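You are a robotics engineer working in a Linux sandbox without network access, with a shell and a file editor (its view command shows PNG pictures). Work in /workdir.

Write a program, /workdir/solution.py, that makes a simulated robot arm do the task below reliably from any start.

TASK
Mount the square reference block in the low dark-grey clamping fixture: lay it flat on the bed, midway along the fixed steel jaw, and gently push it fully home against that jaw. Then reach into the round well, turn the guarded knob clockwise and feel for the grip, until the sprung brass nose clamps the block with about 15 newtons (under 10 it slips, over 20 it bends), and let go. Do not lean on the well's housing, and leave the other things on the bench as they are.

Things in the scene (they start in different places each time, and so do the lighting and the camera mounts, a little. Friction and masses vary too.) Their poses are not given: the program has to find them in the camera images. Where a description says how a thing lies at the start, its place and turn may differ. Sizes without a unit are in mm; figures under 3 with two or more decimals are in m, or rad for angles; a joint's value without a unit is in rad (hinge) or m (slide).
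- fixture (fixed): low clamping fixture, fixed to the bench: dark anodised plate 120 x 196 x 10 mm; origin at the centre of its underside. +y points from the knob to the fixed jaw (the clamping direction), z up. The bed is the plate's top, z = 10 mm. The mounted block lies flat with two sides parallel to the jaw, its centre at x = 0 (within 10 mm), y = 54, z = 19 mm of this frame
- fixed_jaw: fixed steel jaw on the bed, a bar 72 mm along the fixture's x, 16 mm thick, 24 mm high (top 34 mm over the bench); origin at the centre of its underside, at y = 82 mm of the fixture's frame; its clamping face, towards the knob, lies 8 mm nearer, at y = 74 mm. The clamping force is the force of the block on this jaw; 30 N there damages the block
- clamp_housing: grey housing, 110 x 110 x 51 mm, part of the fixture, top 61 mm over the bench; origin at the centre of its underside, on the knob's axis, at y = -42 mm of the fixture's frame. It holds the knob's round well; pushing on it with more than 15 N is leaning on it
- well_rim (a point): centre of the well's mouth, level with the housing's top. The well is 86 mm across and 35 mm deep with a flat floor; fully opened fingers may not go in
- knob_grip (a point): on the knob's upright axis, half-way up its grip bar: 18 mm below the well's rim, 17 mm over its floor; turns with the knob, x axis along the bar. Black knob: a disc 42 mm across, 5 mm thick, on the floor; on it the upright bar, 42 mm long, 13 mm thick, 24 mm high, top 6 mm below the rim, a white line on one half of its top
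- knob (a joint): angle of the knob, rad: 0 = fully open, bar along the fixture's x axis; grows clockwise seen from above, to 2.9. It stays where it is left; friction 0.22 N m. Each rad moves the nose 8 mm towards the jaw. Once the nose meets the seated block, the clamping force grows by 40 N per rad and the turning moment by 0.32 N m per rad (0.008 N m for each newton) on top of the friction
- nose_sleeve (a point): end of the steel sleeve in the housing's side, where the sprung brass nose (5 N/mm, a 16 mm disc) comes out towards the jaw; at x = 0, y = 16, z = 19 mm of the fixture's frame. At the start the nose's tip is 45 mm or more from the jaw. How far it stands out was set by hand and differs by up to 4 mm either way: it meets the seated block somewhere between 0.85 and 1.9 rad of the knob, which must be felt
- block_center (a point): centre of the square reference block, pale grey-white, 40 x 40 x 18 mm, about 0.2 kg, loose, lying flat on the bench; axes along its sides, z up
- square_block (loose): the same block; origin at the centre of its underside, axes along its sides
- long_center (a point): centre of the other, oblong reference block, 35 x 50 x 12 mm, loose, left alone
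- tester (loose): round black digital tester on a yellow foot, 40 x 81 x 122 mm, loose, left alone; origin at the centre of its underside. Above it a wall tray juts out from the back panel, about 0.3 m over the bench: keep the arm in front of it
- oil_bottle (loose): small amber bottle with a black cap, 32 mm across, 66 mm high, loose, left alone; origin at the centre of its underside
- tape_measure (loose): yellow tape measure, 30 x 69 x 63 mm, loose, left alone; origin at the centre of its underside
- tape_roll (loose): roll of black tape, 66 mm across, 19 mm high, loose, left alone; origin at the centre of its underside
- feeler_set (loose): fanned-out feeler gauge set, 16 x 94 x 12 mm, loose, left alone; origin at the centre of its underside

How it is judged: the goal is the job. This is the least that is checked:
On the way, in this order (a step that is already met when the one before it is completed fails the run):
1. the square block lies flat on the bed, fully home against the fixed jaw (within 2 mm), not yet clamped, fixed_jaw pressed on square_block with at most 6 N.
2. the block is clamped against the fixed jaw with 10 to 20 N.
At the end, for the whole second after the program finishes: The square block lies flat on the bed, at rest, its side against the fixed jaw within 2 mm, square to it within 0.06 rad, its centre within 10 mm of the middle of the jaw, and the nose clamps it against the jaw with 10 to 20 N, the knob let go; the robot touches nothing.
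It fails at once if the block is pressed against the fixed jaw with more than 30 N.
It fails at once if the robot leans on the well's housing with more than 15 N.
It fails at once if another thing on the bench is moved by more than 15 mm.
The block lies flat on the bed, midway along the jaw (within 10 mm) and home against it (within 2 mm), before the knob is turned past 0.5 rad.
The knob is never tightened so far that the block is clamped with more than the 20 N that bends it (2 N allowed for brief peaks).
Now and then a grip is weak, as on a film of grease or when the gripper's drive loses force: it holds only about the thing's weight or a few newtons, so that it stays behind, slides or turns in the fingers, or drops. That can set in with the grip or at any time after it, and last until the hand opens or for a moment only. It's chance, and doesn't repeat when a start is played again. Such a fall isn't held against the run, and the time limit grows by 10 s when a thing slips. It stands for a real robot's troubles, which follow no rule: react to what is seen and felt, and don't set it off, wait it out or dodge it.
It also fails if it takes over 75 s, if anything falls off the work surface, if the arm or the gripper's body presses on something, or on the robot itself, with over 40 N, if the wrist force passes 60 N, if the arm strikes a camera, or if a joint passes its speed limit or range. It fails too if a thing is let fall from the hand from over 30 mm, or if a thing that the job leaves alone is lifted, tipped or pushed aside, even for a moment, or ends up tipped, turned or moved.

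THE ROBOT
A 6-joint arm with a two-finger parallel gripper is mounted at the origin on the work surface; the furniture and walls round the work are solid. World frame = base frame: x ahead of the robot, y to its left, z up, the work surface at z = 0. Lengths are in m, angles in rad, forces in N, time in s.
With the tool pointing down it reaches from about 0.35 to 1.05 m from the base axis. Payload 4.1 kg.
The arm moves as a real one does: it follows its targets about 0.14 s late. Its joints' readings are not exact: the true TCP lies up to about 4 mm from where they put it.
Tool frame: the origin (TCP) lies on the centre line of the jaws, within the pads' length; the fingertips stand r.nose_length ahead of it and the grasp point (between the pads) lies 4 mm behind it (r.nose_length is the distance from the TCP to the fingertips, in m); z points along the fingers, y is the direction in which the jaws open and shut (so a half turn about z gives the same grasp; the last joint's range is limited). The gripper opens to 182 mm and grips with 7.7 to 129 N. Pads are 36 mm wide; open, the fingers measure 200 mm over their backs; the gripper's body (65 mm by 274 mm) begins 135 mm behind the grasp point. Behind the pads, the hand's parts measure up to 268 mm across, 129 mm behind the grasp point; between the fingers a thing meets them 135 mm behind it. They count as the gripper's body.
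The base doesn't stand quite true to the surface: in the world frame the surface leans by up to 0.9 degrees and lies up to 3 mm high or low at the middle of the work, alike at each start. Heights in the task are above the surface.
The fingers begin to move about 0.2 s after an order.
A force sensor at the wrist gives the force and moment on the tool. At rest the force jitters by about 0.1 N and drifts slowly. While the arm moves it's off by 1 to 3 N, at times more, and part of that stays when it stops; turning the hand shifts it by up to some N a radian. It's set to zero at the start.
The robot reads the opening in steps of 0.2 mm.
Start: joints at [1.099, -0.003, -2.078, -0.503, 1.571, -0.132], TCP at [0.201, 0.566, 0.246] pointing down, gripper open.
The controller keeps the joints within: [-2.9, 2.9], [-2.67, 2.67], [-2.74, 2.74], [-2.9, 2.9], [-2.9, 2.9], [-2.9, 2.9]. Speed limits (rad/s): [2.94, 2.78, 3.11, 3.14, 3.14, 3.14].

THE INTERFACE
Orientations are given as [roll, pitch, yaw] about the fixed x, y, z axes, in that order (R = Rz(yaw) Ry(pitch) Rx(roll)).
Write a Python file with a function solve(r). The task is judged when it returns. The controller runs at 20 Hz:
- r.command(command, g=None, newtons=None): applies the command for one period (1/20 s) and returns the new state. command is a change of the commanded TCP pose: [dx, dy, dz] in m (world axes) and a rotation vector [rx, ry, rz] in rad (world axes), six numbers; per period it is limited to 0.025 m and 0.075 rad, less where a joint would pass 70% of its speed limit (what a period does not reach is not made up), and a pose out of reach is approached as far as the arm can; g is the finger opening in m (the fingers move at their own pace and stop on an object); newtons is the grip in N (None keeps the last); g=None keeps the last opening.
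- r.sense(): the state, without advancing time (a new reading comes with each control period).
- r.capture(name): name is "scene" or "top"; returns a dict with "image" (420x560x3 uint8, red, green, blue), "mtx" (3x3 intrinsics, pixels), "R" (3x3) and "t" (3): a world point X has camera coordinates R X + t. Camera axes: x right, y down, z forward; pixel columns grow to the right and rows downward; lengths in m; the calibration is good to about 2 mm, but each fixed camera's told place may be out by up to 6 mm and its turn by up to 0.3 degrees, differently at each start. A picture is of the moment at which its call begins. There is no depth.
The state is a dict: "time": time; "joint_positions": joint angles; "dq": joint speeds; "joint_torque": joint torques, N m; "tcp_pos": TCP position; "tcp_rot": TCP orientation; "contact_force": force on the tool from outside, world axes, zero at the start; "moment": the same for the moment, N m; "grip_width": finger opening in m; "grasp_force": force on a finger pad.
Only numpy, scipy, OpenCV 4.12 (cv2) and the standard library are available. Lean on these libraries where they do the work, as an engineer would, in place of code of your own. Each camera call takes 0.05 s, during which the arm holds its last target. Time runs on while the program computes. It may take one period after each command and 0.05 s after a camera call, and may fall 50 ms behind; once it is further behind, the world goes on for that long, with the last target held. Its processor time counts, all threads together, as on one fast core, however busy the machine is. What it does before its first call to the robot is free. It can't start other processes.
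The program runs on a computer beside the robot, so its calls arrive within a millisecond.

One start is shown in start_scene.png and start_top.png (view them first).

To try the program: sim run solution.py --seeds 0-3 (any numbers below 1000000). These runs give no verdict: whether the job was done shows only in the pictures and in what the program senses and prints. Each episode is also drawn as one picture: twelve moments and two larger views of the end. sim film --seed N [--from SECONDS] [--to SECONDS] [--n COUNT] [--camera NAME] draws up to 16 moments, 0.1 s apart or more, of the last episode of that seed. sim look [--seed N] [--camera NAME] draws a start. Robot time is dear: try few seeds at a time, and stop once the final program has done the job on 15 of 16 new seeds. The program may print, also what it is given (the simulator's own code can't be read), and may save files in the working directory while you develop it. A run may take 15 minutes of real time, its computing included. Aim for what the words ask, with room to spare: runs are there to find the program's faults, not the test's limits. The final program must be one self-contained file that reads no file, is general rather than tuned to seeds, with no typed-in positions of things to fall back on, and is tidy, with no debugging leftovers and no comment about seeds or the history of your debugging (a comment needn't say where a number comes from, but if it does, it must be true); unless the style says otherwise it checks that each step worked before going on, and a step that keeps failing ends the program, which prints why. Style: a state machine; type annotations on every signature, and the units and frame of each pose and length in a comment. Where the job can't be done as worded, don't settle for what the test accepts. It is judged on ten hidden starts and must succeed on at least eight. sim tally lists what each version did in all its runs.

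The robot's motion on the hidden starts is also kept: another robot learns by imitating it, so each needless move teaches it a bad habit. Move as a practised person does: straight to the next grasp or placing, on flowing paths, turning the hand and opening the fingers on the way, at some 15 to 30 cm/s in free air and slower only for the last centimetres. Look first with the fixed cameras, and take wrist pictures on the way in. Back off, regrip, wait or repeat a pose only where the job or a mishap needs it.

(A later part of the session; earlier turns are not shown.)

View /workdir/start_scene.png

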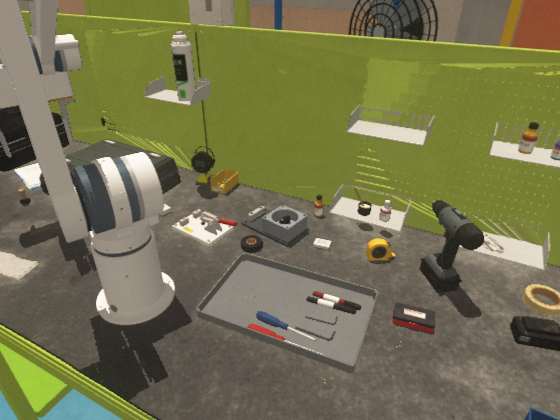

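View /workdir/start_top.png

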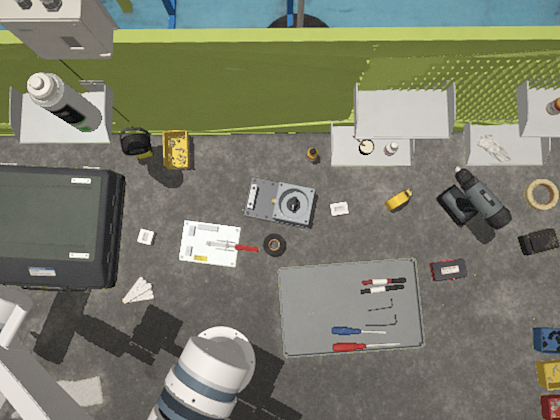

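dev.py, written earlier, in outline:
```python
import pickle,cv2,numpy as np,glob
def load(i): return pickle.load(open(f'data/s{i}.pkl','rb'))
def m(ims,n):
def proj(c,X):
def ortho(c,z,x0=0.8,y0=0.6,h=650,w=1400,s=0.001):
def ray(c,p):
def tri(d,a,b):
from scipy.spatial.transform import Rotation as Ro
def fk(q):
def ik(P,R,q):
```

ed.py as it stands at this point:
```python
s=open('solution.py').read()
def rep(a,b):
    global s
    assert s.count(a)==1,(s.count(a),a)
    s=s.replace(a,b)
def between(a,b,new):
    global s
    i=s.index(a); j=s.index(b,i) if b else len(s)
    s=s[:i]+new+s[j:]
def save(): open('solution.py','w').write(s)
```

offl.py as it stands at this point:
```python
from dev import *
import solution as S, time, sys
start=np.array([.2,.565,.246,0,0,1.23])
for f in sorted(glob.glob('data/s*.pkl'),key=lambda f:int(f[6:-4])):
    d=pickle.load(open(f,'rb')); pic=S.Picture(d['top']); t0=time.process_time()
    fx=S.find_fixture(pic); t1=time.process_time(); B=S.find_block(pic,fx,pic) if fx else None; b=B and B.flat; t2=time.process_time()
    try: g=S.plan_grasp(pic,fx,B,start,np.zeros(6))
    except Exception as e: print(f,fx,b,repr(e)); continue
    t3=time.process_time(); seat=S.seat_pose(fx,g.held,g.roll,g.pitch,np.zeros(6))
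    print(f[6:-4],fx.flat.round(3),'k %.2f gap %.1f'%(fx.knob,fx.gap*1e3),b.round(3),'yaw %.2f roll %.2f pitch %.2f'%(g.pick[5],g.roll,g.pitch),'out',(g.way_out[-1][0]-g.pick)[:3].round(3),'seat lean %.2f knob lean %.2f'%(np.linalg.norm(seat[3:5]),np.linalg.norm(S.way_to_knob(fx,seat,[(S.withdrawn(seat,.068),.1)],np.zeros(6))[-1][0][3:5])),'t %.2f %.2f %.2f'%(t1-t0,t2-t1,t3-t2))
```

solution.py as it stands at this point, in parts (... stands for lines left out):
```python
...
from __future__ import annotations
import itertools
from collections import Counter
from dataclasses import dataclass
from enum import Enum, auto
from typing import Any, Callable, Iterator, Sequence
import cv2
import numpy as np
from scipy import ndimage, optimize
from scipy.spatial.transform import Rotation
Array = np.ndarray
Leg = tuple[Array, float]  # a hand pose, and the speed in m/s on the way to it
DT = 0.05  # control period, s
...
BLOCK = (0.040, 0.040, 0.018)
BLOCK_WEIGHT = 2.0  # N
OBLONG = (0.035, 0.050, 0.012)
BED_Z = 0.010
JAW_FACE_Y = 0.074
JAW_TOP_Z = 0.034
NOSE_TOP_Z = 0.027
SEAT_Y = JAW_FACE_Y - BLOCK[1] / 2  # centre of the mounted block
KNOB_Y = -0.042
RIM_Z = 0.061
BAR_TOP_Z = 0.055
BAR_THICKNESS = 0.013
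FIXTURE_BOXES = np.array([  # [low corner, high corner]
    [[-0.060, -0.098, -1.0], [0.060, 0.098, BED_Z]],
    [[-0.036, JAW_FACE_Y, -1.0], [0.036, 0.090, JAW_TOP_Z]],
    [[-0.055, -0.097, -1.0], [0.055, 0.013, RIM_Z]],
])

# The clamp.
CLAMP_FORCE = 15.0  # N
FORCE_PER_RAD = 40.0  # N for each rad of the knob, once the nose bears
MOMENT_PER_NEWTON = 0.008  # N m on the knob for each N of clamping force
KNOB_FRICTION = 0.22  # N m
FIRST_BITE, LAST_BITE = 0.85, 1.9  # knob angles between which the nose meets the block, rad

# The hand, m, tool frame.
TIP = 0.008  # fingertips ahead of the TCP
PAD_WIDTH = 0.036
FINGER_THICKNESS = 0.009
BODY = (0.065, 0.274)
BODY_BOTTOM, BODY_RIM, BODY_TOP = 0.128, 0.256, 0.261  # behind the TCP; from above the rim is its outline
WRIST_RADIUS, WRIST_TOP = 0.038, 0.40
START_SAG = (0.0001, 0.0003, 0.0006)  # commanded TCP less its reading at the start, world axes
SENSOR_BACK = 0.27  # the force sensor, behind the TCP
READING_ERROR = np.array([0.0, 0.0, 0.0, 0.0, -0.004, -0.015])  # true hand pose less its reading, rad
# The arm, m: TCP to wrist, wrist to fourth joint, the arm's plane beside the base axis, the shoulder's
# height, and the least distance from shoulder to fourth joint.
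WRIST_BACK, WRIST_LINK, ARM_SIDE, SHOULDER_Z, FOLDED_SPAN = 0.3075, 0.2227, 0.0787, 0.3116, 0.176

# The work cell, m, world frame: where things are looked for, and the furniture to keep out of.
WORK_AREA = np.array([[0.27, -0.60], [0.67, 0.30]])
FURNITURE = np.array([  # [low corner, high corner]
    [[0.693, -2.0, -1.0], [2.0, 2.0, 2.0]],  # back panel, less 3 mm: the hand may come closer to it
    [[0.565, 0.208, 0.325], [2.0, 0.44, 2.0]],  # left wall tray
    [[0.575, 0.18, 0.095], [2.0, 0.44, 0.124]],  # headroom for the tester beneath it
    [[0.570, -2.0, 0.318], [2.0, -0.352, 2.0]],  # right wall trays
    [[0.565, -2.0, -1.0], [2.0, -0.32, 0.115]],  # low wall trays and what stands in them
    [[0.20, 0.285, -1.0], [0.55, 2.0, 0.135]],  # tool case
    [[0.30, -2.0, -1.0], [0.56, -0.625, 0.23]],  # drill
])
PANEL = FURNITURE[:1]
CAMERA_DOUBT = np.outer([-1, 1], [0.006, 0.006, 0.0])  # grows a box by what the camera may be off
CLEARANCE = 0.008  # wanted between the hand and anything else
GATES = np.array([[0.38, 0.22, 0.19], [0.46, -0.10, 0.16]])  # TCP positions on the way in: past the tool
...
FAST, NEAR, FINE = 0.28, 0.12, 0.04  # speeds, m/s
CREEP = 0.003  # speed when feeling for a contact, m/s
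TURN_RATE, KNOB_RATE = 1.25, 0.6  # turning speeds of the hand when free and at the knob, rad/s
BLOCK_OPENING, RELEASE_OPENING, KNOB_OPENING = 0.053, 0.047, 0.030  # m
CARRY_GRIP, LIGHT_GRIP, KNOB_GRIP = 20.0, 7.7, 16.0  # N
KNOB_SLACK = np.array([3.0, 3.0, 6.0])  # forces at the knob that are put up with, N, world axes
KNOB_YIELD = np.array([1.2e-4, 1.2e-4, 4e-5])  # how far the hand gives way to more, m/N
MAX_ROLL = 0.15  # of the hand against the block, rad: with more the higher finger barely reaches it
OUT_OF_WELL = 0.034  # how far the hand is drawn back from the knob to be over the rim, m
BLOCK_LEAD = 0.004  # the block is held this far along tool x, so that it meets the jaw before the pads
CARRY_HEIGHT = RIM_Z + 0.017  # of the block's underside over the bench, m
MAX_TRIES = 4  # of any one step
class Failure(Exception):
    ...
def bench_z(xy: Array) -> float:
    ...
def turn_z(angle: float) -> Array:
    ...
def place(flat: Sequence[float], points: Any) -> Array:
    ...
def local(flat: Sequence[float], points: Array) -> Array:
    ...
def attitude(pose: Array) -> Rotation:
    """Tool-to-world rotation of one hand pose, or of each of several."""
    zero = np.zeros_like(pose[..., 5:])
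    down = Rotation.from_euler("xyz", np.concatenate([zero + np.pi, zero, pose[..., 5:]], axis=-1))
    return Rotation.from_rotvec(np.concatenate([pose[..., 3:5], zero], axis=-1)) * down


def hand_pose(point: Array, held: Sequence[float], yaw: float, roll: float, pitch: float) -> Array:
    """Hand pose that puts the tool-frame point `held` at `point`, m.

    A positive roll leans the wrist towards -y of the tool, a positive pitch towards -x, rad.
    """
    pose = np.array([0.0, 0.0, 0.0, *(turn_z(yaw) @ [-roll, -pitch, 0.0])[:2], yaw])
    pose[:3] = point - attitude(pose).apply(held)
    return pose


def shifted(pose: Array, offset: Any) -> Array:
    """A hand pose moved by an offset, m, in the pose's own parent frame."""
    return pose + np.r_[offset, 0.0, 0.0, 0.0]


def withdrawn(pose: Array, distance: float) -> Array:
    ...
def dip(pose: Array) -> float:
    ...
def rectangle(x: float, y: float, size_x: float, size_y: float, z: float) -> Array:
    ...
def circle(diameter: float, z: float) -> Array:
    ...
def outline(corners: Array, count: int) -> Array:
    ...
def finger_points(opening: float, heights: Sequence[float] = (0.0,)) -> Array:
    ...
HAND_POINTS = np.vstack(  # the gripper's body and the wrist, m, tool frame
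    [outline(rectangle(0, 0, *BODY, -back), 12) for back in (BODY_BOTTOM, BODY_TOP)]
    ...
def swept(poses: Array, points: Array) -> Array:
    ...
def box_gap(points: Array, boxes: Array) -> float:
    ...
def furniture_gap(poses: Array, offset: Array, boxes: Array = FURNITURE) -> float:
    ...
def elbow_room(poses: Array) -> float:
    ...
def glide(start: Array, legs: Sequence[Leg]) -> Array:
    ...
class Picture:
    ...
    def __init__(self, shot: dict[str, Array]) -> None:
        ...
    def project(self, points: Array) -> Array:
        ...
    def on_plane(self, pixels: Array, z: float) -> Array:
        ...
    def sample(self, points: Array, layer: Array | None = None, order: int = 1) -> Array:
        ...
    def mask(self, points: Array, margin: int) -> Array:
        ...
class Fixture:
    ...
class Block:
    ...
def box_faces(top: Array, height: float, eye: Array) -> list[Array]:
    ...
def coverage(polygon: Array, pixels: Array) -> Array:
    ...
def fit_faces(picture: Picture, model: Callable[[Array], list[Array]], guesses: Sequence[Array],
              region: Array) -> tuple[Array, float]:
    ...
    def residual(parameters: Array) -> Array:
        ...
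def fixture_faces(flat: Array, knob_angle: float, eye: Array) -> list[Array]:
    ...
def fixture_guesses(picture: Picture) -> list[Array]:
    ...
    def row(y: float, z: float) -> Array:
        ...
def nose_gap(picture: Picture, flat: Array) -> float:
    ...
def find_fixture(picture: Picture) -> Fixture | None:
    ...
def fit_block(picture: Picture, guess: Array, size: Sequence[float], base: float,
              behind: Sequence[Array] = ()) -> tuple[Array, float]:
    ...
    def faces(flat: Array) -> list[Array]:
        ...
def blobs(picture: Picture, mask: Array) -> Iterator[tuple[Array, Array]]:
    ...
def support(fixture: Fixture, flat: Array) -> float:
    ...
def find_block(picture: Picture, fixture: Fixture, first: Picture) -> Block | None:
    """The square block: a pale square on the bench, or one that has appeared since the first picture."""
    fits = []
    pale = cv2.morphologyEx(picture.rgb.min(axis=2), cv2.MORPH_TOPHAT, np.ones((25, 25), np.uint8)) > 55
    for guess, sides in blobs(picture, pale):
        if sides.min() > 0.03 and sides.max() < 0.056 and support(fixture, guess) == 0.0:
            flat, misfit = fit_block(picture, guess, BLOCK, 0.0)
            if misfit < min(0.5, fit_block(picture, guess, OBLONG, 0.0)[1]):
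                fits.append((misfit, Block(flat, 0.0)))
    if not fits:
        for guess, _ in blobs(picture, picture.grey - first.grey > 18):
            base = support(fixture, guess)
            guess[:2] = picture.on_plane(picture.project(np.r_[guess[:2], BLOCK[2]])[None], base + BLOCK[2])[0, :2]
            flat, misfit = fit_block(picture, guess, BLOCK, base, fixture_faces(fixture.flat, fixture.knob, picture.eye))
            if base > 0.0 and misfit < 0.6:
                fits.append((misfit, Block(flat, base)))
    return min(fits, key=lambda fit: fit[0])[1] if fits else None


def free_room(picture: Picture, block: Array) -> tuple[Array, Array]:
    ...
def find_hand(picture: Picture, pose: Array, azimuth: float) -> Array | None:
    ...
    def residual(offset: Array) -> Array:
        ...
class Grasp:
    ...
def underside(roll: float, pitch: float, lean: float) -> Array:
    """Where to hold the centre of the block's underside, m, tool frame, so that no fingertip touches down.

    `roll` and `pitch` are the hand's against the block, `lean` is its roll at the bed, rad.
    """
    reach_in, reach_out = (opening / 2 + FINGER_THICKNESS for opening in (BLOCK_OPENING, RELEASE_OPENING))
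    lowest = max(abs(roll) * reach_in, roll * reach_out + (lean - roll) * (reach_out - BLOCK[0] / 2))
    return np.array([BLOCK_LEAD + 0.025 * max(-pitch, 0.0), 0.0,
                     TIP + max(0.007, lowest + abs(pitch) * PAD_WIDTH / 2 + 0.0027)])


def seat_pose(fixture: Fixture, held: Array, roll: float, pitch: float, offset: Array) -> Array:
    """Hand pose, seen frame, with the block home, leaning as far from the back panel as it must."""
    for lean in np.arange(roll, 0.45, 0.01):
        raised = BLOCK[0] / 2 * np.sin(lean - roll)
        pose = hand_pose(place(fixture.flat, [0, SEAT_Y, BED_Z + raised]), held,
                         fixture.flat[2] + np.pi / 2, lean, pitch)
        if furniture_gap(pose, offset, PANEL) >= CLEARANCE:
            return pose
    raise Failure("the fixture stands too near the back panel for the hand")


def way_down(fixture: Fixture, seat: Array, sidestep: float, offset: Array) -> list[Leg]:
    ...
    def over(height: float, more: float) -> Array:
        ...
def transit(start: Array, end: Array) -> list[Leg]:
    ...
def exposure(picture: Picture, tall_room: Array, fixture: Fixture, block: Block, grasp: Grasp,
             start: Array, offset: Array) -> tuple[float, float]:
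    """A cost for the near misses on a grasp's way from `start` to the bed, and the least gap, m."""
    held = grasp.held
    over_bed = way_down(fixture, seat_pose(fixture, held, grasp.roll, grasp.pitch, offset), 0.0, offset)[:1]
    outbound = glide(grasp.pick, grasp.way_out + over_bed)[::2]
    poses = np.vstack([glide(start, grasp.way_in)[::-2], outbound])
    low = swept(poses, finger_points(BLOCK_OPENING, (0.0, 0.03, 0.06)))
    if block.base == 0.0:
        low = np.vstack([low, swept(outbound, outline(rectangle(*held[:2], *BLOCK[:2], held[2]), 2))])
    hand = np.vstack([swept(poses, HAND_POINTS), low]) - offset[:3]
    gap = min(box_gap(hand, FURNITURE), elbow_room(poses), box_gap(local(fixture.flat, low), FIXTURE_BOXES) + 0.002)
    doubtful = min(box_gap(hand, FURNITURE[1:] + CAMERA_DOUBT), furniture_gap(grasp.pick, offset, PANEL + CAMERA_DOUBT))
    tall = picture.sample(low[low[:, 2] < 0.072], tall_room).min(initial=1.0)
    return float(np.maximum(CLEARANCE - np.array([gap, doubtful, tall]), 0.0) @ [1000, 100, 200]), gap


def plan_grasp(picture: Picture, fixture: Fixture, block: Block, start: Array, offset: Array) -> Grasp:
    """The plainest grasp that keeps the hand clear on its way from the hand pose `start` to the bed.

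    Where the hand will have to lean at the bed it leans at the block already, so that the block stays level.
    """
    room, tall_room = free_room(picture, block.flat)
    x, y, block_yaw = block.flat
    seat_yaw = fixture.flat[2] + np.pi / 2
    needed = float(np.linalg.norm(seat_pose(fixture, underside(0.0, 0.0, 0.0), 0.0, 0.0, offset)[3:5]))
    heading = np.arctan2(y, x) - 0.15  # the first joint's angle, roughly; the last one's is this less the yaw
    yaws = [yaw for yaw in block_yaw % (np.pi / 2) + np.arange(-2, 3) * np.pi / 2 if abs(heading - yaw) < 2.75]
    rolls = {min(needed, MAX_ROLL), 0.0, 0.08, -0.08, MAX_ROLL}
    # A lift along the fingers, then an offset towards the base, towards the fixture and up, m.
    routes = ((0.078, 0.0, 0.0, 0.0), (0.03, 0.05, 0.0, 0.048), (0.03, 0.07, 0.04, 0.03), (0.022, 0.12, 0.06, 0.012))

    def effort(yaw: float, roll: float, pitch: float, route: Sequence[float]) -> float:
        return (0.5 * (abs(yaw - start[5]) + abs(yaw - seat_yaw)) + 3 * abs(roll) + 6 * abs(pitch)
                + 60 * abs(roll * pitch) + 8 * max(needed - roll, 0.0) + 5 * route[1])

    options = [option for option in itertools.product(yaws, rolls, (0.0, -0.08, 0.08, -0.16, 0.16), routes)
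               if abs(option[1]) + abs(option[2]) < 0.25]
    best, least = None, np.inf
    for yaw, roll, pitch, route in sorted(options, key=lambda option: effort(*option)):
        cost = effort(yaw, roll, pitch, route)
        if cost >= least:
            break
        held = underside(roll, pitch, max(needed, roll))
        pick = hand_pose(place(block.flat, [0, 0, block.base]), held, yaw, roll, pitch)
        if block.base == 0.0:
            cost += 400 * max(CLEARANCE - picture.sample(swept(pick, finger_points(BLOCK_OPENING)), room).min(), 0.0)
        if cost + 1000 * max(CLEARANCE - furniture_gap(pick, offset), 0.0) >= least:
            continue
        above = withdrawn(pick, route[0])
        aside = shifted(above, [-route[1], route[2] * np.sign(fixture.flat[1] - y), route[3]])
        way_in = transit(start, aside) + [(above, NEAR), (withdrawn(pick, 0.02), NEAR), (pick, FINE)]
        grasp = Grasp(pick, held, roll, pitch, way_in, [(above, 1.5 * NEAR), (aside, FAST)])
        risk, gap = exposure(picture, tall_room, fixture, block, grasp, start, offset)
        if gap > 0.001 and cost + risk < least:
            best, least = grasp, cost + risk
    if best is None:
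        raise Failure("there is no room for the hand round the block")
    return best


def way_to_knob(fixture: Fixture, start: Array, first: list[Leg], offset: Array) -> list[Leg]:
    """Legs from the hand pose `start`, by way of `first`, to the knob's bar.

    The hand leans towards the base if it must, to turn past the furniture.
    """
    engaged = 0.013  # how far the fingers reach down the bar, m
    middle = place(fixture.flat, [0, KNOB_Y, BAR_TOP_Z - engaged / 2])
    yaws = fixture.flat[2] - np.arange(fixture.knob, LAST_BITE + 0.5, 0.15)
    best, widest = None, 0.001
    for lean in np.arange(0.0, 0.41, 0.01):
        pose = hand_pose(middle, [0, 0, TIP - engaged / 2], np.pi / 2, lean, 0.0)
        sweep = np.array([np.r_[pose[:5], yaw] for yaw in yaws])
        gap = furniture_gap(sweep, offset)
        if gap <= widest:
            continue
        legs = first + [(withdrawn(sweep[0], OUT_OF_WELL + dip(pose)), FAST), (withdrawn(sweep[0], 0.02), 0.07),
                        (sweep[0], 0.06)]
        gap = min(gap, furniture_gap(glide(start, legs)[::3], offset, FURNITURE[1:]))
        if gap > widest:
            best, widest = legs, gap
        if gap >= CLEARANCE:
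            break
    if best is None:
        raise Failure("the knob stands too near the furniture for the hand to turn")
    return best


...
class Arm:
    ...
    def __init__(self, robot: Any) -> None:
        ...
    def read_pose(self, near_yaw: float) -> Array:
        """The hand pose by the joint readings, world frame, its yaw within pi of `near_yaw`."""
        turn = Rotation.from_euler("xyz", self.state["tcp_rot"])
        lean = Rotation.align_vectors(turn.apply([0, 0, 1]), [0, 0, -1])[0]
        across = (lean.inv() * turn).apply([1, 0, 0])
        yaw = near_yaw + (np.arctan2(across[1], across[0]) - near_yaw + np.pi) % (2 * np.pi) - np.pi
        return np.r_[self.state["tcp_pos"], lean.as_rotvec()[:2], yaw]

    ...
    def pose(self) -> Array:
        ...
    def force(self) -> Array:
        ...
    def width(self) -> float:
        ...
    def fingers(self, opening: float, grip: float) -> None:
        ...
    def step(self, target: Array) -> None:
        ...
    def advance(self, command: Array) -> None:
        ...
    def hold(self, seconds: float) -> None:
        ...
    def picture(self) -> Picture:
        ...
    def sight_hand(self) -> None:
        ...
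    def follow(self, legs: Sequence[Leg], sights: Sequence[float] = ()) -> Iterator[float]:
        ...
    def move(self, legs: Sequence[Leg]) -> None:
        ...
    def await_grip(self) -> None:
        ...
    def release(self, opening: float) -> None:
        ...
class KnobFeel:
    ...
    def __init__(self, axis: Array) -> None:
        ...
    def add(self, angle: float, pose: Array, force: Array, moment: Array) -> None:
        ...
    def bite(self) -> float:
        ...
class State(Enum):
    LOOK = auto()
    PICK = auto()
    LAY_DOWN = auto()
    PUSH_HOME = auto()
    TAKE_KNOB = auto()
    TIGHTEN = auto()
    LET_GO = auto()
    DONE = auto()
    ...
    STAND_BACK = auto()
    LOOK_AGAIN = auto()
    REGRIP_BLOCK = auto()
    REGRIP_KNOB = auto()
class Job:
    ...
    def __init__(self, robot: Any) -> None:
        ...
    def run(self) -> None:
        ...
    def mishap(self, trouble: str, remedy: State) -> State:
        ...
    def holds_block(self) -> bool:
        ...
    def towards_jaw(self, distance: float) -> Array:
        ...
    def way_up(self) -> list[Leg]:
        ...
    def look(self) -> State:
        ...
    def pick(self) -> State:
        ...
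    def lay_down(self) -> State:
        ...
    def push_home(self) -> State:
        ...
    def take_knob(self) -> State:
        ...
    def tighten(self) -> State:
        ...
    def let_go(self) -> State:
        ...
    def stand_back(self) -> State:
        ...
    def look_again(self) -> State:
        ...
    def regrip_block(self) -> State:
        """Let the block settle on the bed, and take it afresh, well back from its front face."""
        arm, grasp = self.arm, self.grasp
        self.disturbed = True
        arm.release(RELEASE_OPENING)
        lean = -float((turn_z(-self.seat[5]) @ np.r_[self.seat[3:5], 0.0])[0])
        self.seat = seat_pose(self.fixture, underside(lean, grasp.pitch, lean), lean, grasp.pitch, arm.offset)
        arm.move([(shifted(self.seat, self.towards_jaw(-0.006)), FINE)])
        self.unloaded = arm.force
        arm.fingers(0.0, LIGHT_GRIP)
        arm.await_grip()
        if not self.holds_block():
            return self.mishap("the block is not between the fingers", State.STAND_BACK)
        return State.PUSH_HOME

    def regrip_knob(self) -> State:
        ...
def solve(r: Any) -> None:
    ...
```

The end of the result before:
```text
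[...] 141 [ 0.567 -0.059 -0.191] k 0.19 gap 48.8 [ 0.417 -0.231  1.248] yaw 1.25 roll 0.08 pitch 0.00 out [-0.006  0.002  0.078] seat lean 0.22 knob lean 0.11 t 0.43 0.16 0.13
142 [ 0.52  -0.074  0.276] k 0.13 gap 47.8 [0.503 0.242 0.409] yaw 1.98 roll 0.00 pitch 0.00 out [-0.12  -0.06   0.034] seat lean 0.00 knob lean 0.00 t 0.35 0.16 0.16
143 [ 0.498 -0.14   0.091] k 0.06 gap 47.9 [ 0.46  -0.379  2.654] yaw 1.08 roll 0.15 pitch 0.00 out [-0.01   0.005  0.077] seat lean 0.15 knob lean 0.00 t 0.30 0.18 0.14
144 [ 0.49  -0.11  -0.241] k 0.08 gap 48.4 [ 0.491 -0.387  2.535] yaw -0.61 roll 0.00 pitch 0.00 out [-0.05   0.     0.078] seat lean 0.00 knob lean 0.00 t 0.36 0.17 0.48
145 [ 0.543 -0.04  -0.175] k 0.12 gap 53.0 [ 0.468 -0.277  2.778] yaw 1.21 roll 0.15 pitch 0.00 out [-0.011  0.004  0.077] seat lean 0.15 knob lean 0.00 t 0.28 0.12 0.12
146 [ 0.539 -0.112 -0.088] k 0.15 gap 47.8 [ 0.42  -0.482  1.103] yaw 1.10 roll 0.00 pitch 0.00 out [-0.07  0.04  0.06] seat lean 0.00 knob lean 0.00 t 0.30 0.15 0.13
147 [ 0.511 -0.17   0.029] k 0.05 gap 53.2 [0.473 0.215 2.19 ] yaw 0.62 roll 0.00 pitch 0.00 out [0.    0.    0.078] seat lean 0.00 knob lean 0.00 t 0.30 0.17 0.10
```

```bash
cd /workdir; export OMP_NUM_THREADS=1; python3 - <<'E'
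from dev import *
import solution as S
ims=[]
for f in sorted(glob.glob('data/s*.pkl'),key=lambda f:int(f[6:-4])):
    d=pickle.load(open(f,'rb')); pic=S.Picture(d['top'])
    pale = cv2.morphologyEx(pic.rgb.min(axis=2), cv2.MORPH_TOPHAT, np.ones((25, 25), np.uint8))
    r=sorted([(round(S.fit_block(pic,g,S.BLOCK,0)[1],2),round(S.fit_block(pic,g,S.OBLONG,0)[1],2)) for g,s in S.blobs(pic,pale>55) if s.min()>.03 and s.max()<.056])
    if not r or r[0][0]>.3 or len(r)<2: print(f,r)
d=load(103); pic=S.Picture(d['top']); pale = cv2.morphologyEx(pic.rgb.min(axis=2), cv2.MORPH_TOPHAT, np.ones((25, 25), np.uint8))
cv2.imwrite('pics/z.png',cv2.resize(np.vstack([d['top']['image'][130:290,110:430,::-1],np.dstack([pale[130:290,110:430]]*3).astype(np.uint8)]),None,fx=4,fy=4,interpolation=cv2.INTER_CUBIC))
E
```

View /workdir/pics/z.png

```text
data/s9.pkl [(0.31, 0.55), (0.6, 0.23)]
data/s103.pkl [(0.55, 0.23)]
data/s110.pkl [(0.32, 0.56), (0.57, 0.24), (0.78, 0.83), (0.8, 0.76), (0.88, 0.88)]
data/s117.pkl [(0.31, 0.65), (0.54, 0.29)]
data/s123.pkl [(0.31, 0.65), (0.49, 0.34)]
data/s129.pkl [(0.31, 0.61), (0.59, 0.25)]
data/s146.pkl [(0.37, 0.57), (0.51, 0.31)]
```

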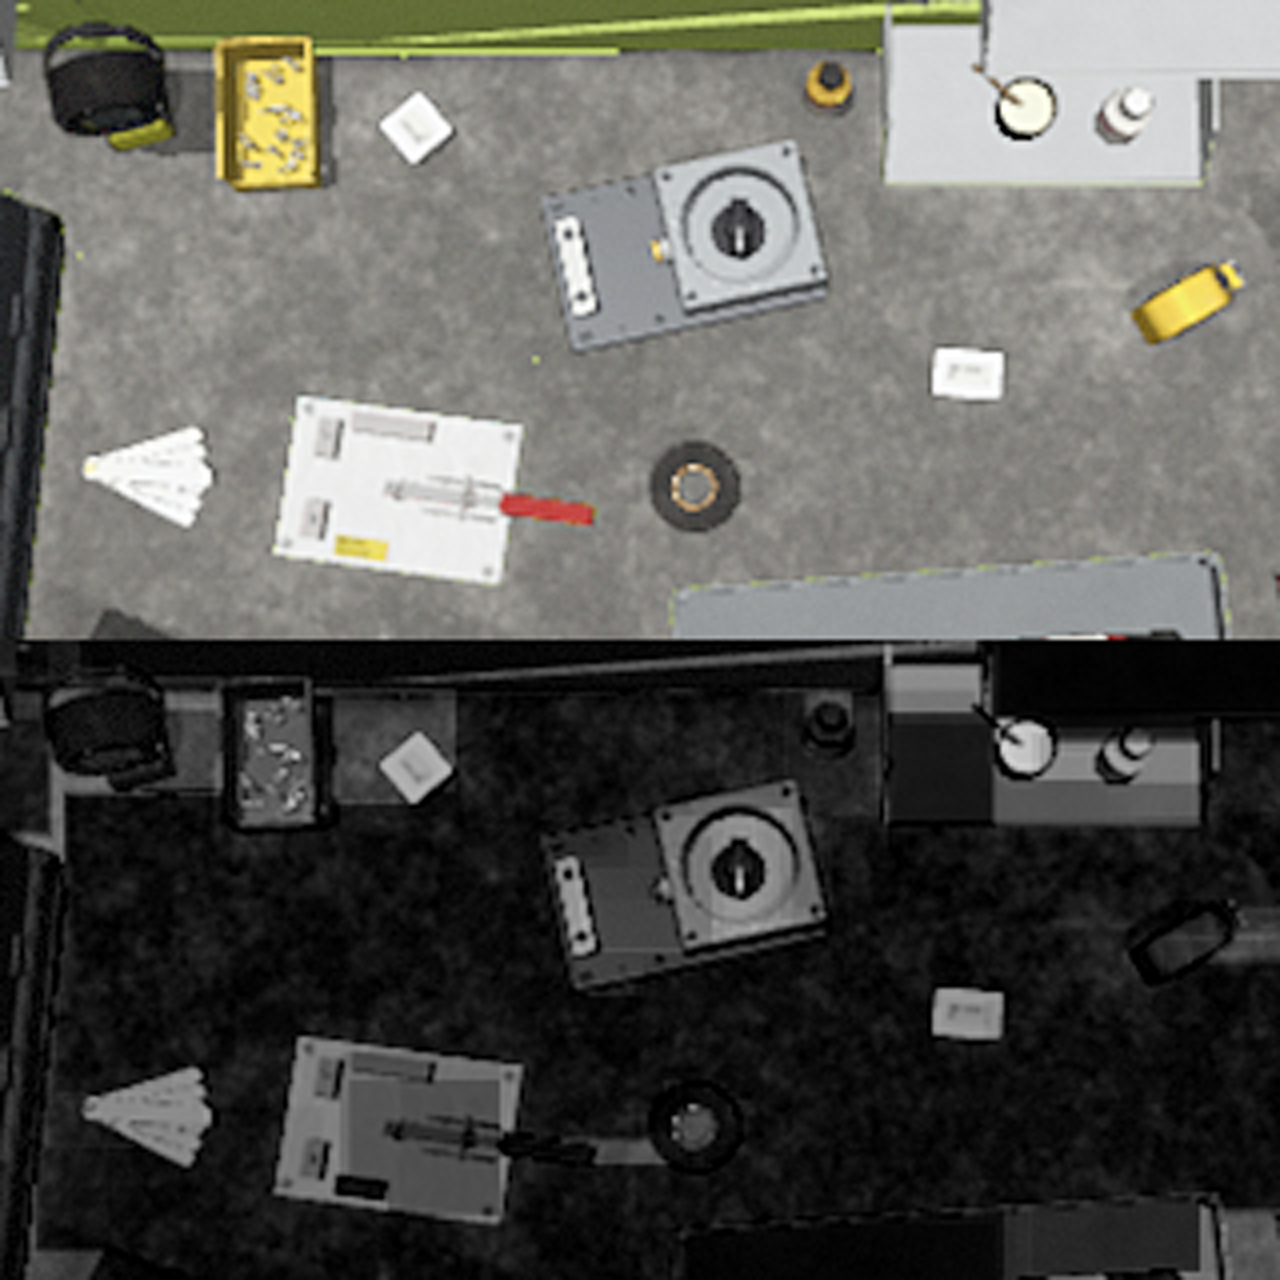

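```bash
cd /workdir; export OMP_NUM_THREADS=1 OPENBLAS_NUM_THREADS=1; python3 - <<'E'
from ed import *
between("def hand_pose(","def shifted(",'''def pose_of(position: Array, turn: Rotation, near_yaw: float) -> Array:
    """The hand pose for a TCP position, m, and a tool-to-world rotation, its yaw within pi of `near_yaw`."""
    lean = Rotation.align_vectors(turn.apply([0, 0, 1]), [0, 0, -1])[0]
    across = (lean.inv() * turn).apply([1, 0, 0])
    yaw = near_yaw + (np.arctan2(across[1], across[0]) - near_yaw + np.pi) % (2 * np.pi) - np.pi
    return np.r_[position, lean.as_rotvec()[:2], yaw]


def hand_pose(point: Array, held: Sequence[float], yaw: float, roll: float, pitch: float) -> Array:
    """Hand pose that puts the tool-frame point `held` at `point`, m.

    A positive pitch leans the wrist towards -x of the tool, a positive roll then towards -y, rad.
    """
    turn = Rotation.from_euler("yxz", [pitch, np.pi - roll, yaw])
    return pose_of(point - turn.apply(held), turn, yaw)


def roll_of(pose: Array) -> float:
    """The roll, rad, that hand_pose() would need for a hand pose."""
    return float(np.arcsin(attitude(pose).apply([0, 1, 0])[2]))


''')
between('''        turn = Rotation.from_euler("xyz", self.state''',"    @property",'''        return pose_of(self.state["tcp_pos"], Rotation.from_euler("xyz", self.state["tcp_rot"]), near_yaw)

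''')
rep("needed = float(np.linalg.norm(seat_pose(fixture, underside(0.0, 0.0, 0.0), 0.0, 0.0, offset)[3:5]))","needed = roll_of(seat_pose(fixture, underside(0.0, 0.0, 0.0), 0.0, 0.0, offset))")
rep("lean = -float((turn_z(-self.seat[5]) @ np.r_[self.seat[3:5], 0.0])[0])","lean = roll_of(self.seat)")
between("    return np.array([BLOCK_LEAD + 0.025","def seat_pose",'''    lead = BLOCK_LEAD + 0.025 * max(-pitch, 0.0)  # more if the fingers will lean over the jaw
    lowest += abs(pitch) * PAD_WIDTH / 2 + pitch * lead
    return np.array([lead, 0.0, TIP + max(0.007, lowest + 0.0027)])


''')
rep('''    options = [option for option in itertools.product(yaws, rolls, (0.0, -0.08, 0.08, -0.16, 0.16), routes)
               if abs(option[1]) + abs(option[2]) < 0.25]
    best, least = None, np.inf
    for yaw, roll, pitch, route in sorted(options, key=lambda option: effort(*option)):''','''    tilts = [(roll, pitch) for roll in rolls for pitch in np.arange(-6, 3) * 0.08 if abs(roll * pitch) < 0.02]
    options = [(yaw, *tilt, route) for yaw, tilt, route in itertools.product(yaws, tilts, routes)]
    best, least = None, np.inf
    for yaw, roll, pitch, route in sorted(options, key=lambda option: effort(*option)):''')
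rep('''        if cost + 1000 * max(CLEARANCE - furniture_gap(pick, offset), 0.0) >= least:
            continue''','''        gap = furniture_gap(pick, offset)
        if gap <= 0.001 or cost + 1000 * max(CLEARANCE - gap, 0.0) >= least:
            continue''')
rep('''    over_bed = way_down(fixture, seat_pose(fixture, held, grasp.roll, grasp.pitch, offset), 0.0, offset)[:1]
''','''    over_bed = way_down(fixture, seat_pose(fixture, held, grasp.roll, grasp.pitch, offset), 0.0, offset)[:1]
''')
between('''    fits = []
    pale =''','''    if not fits:''','''    guesses: list[Array] = []
    for level in range(220, 80, -20):
        for guess, sides in blobs(picture, picture.rgb.min(axis=2) > level):
            if (sides.min() > 0.03 and sides.max() < 0.056 and support(fixture, guess) == 0.0
                    and all(np.linalg.norm(guess[:2] - other[:2]) > 0.004 for other in guesses)):
                guesses.append(guess)
    fits = []
    for guess in guesses:
        flat, misfit = fit_block(picture, guess, BLOCK, 0.0)
        if misfit < 0.5 and misfit < fit_block(picture, guess, OBLONG, 0.0)[1]:
            fits.append((misfit, Block(flat, 0.0)))
''')
rep("[[0.693, -2.0, -1.0], [2.0, 2.0, 2.0]],  # back panel, less 3 mm","[[0.692, -2.0, -1.0], [2.0, 2.0, 2.0]],  # back panel, less 2 mm")
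rep("    yaws = fixture.flat[2] - np.arange(fixture.knob, LAST_BITE + 0.5, 0.15)\n","    latest = fixture.knob + (fixture.gap - BLOCK[1]) / NOSE_TRAVEL + CLAMP_FORCE / FORCE_PER_RAD + 0.25\n    yaws = fixture.flat[2] - np.linspace(fixture.knob, latest, 16)\n")
rep("KNOB_FRICTION =","NOSE_TRAVEL = 0.008  # m for each rad of the knob\nKNOB_FRICTION =")
rep('''    best, widest = None, 0.001
''','''    best, widest = None, 0.001
''')
save()
import solution as S, numpy as np
for r,p in((.1,0),(0,.1)): print(S.hand_pose(np.zeros(3),[0,0,0],np.pi/2,r,p).round(3),S.roll_of(S.hand_pose(np.zeros(3),[0,0,0],np.pi/2,r,p)))
E
python3 offl.py > o2.log; grep -v "pitch 0.00.*knob lean 0.[01]" o2.log; awk '{print $(NF-2),$(NF-1),$NF}' o2.log | sort -k2 | tail -2
```

```text
[ 0.     0.     0.    -0.    -0.1    1.571] 0.10000000000000034
[ 0.     0.     0.     0.1   -0.     1.571] 2.498001805406602e-16
0 [ 0.511 -0.121 -0.294] k 0.04 gap 48.7 [ 0.486 -0.296  2.76 ] yaw 1.19 roll 0.00 pitch -0.16 out [0.005 0.012 0.077] seat lean 0.16 knob lean 0.00 t 0.43 0.35 0.40
data/s3.pkl Fixture(flat=array([ 0.569 , -0.0495,  0.0567]), knob=0.1691035745627717, gap=0.04810796774210639) None AttributeError("'NoneType' object has no attribute 'flat'")
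15 [ 0.576 -0.109 -0.268] k 0.18 gap 52.9 [0.55  0.218 0.596] yaw 0.59 roll -0.08 pitch 0.16 out [-0.122 -0.063  0.034] seat lean 0.30 knob lean 0.16 t 0.32 0.37 1.23
data/s103.pkl Fixture(flat=array([ 0.5232, -0.1641,  0.2185]), knob=0.20116939495765396, gap=0.051140189091687355) [0.613  0.038  0.7067] Failure('there is no room for the hand round the block')
107 [ 0.552 -0.088  0.14 ] k 0.08 gap 49.3 [ 0.499 -0.377  2.28 ] yaw 0.71 roll 0.01 pitch 0.16 out [-0.074  0.037  0.06 ] seat lean 0.16 knob lean 0.11 t 0.60 0.39 0.69
110 [ 0.573 -0.119  0.004] k 0.07 gap 50.7 [0.445 0.136 2.084] yaw 2.08 roll 0.15 pitch 0.00 out [-0.01  -0.006  0.077] seat lean 0.17 knob lean 0.21 t 0.60 0.65 0.19
115 [ 0.575 -0.193  0.192] k 0.05 gap 51.6 [ 0.409 -0.26   3.313] yaw 1.74 roll 0.15 pitch 0.00 out [-0.011 -0.002  0.077] seat lean 0.15 knob lean 0.29 t 0.33 0.29 0.11
120 [ 0.548 -0.202  0.096] k 0.01 gap 50.5 [0.462 0.22  2.322] yaw 0.75 roll 0.00 pitch 0.00 out [-0.     0.     0.078] seat lean 0.00 knob lean 0.22 t 0.58 0.31 0.10
121 [ 0.585 -0.084  0.045] k 0.14 gap 47.8 [ 0.505 -0.369  1.539] yaw 1.54 roll 0.08 pitch 0.00 out [-0.122  0.06   0.034] seat lean 0.24 knob lean 0.30 t 0.27 0.36 0.29
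124 [ 0.568 -0.124  0.146] k 0.04 gap 48.9 [0.453 0.145 1.004] yaw 1.00 roll 0.12 pitch 0.00 out [-0.008  0.005  0.077] seat lean 0.12 knob lean 0.22 t 0.43 0.36 0.10
133 [ 0.596 -0.027  0.049] k 0.17 gap 51.9 [ 0.509 -0.396  1.033] yaw 1.03 roll 0.00 pitch 0.00 out [-0.12   0.06   0.034] seat lean 0.30 knob lean 0.37 t 0.58 0.56 0.85
135 [ 0.543 -0.189  0.299] k 0.14 gap 51.9 [0.503 0.099 0.981] yaw 0.98 roll 0.00 pitch 0.00 out [0.    0.    0.078] seat lean 0.00 knob lean 0.21 t 0.43 0.35 0.10
137 [ 0.568 -0.123  0.077] k 0.08 gap 52.5 [0.468 0.203 1.556] yaw 1.56 roll 0.15 pitch 0.00 out [-0.054  0.     0.078] seat lean 0.15 knob lean 0.20 t 0.32 0.43 0.23
138 [ 0.559 -0.174  0.268] k 0.07 gap 50.1 [ 0.406 -0.235  0.088] yaw 1.66 roll 0.02 pitch 0.00 out [-0.002 -0.     0.078] seat lean 0.02 knob lean 0.21 t 0.38 0.42 0.10
139 [ 0.49  -0.149 -0.253] k 0.24 gap 51.9 [ 0.53  -0.39   2.601] yaw -0.54 roll 0.00 pitch 0.16 out [-0.054  0.002  0.078] seat lean 0.16 knob lean 0.00 t 0.40 0.36 1.47
no attribute 'flat'")
round the block')
```

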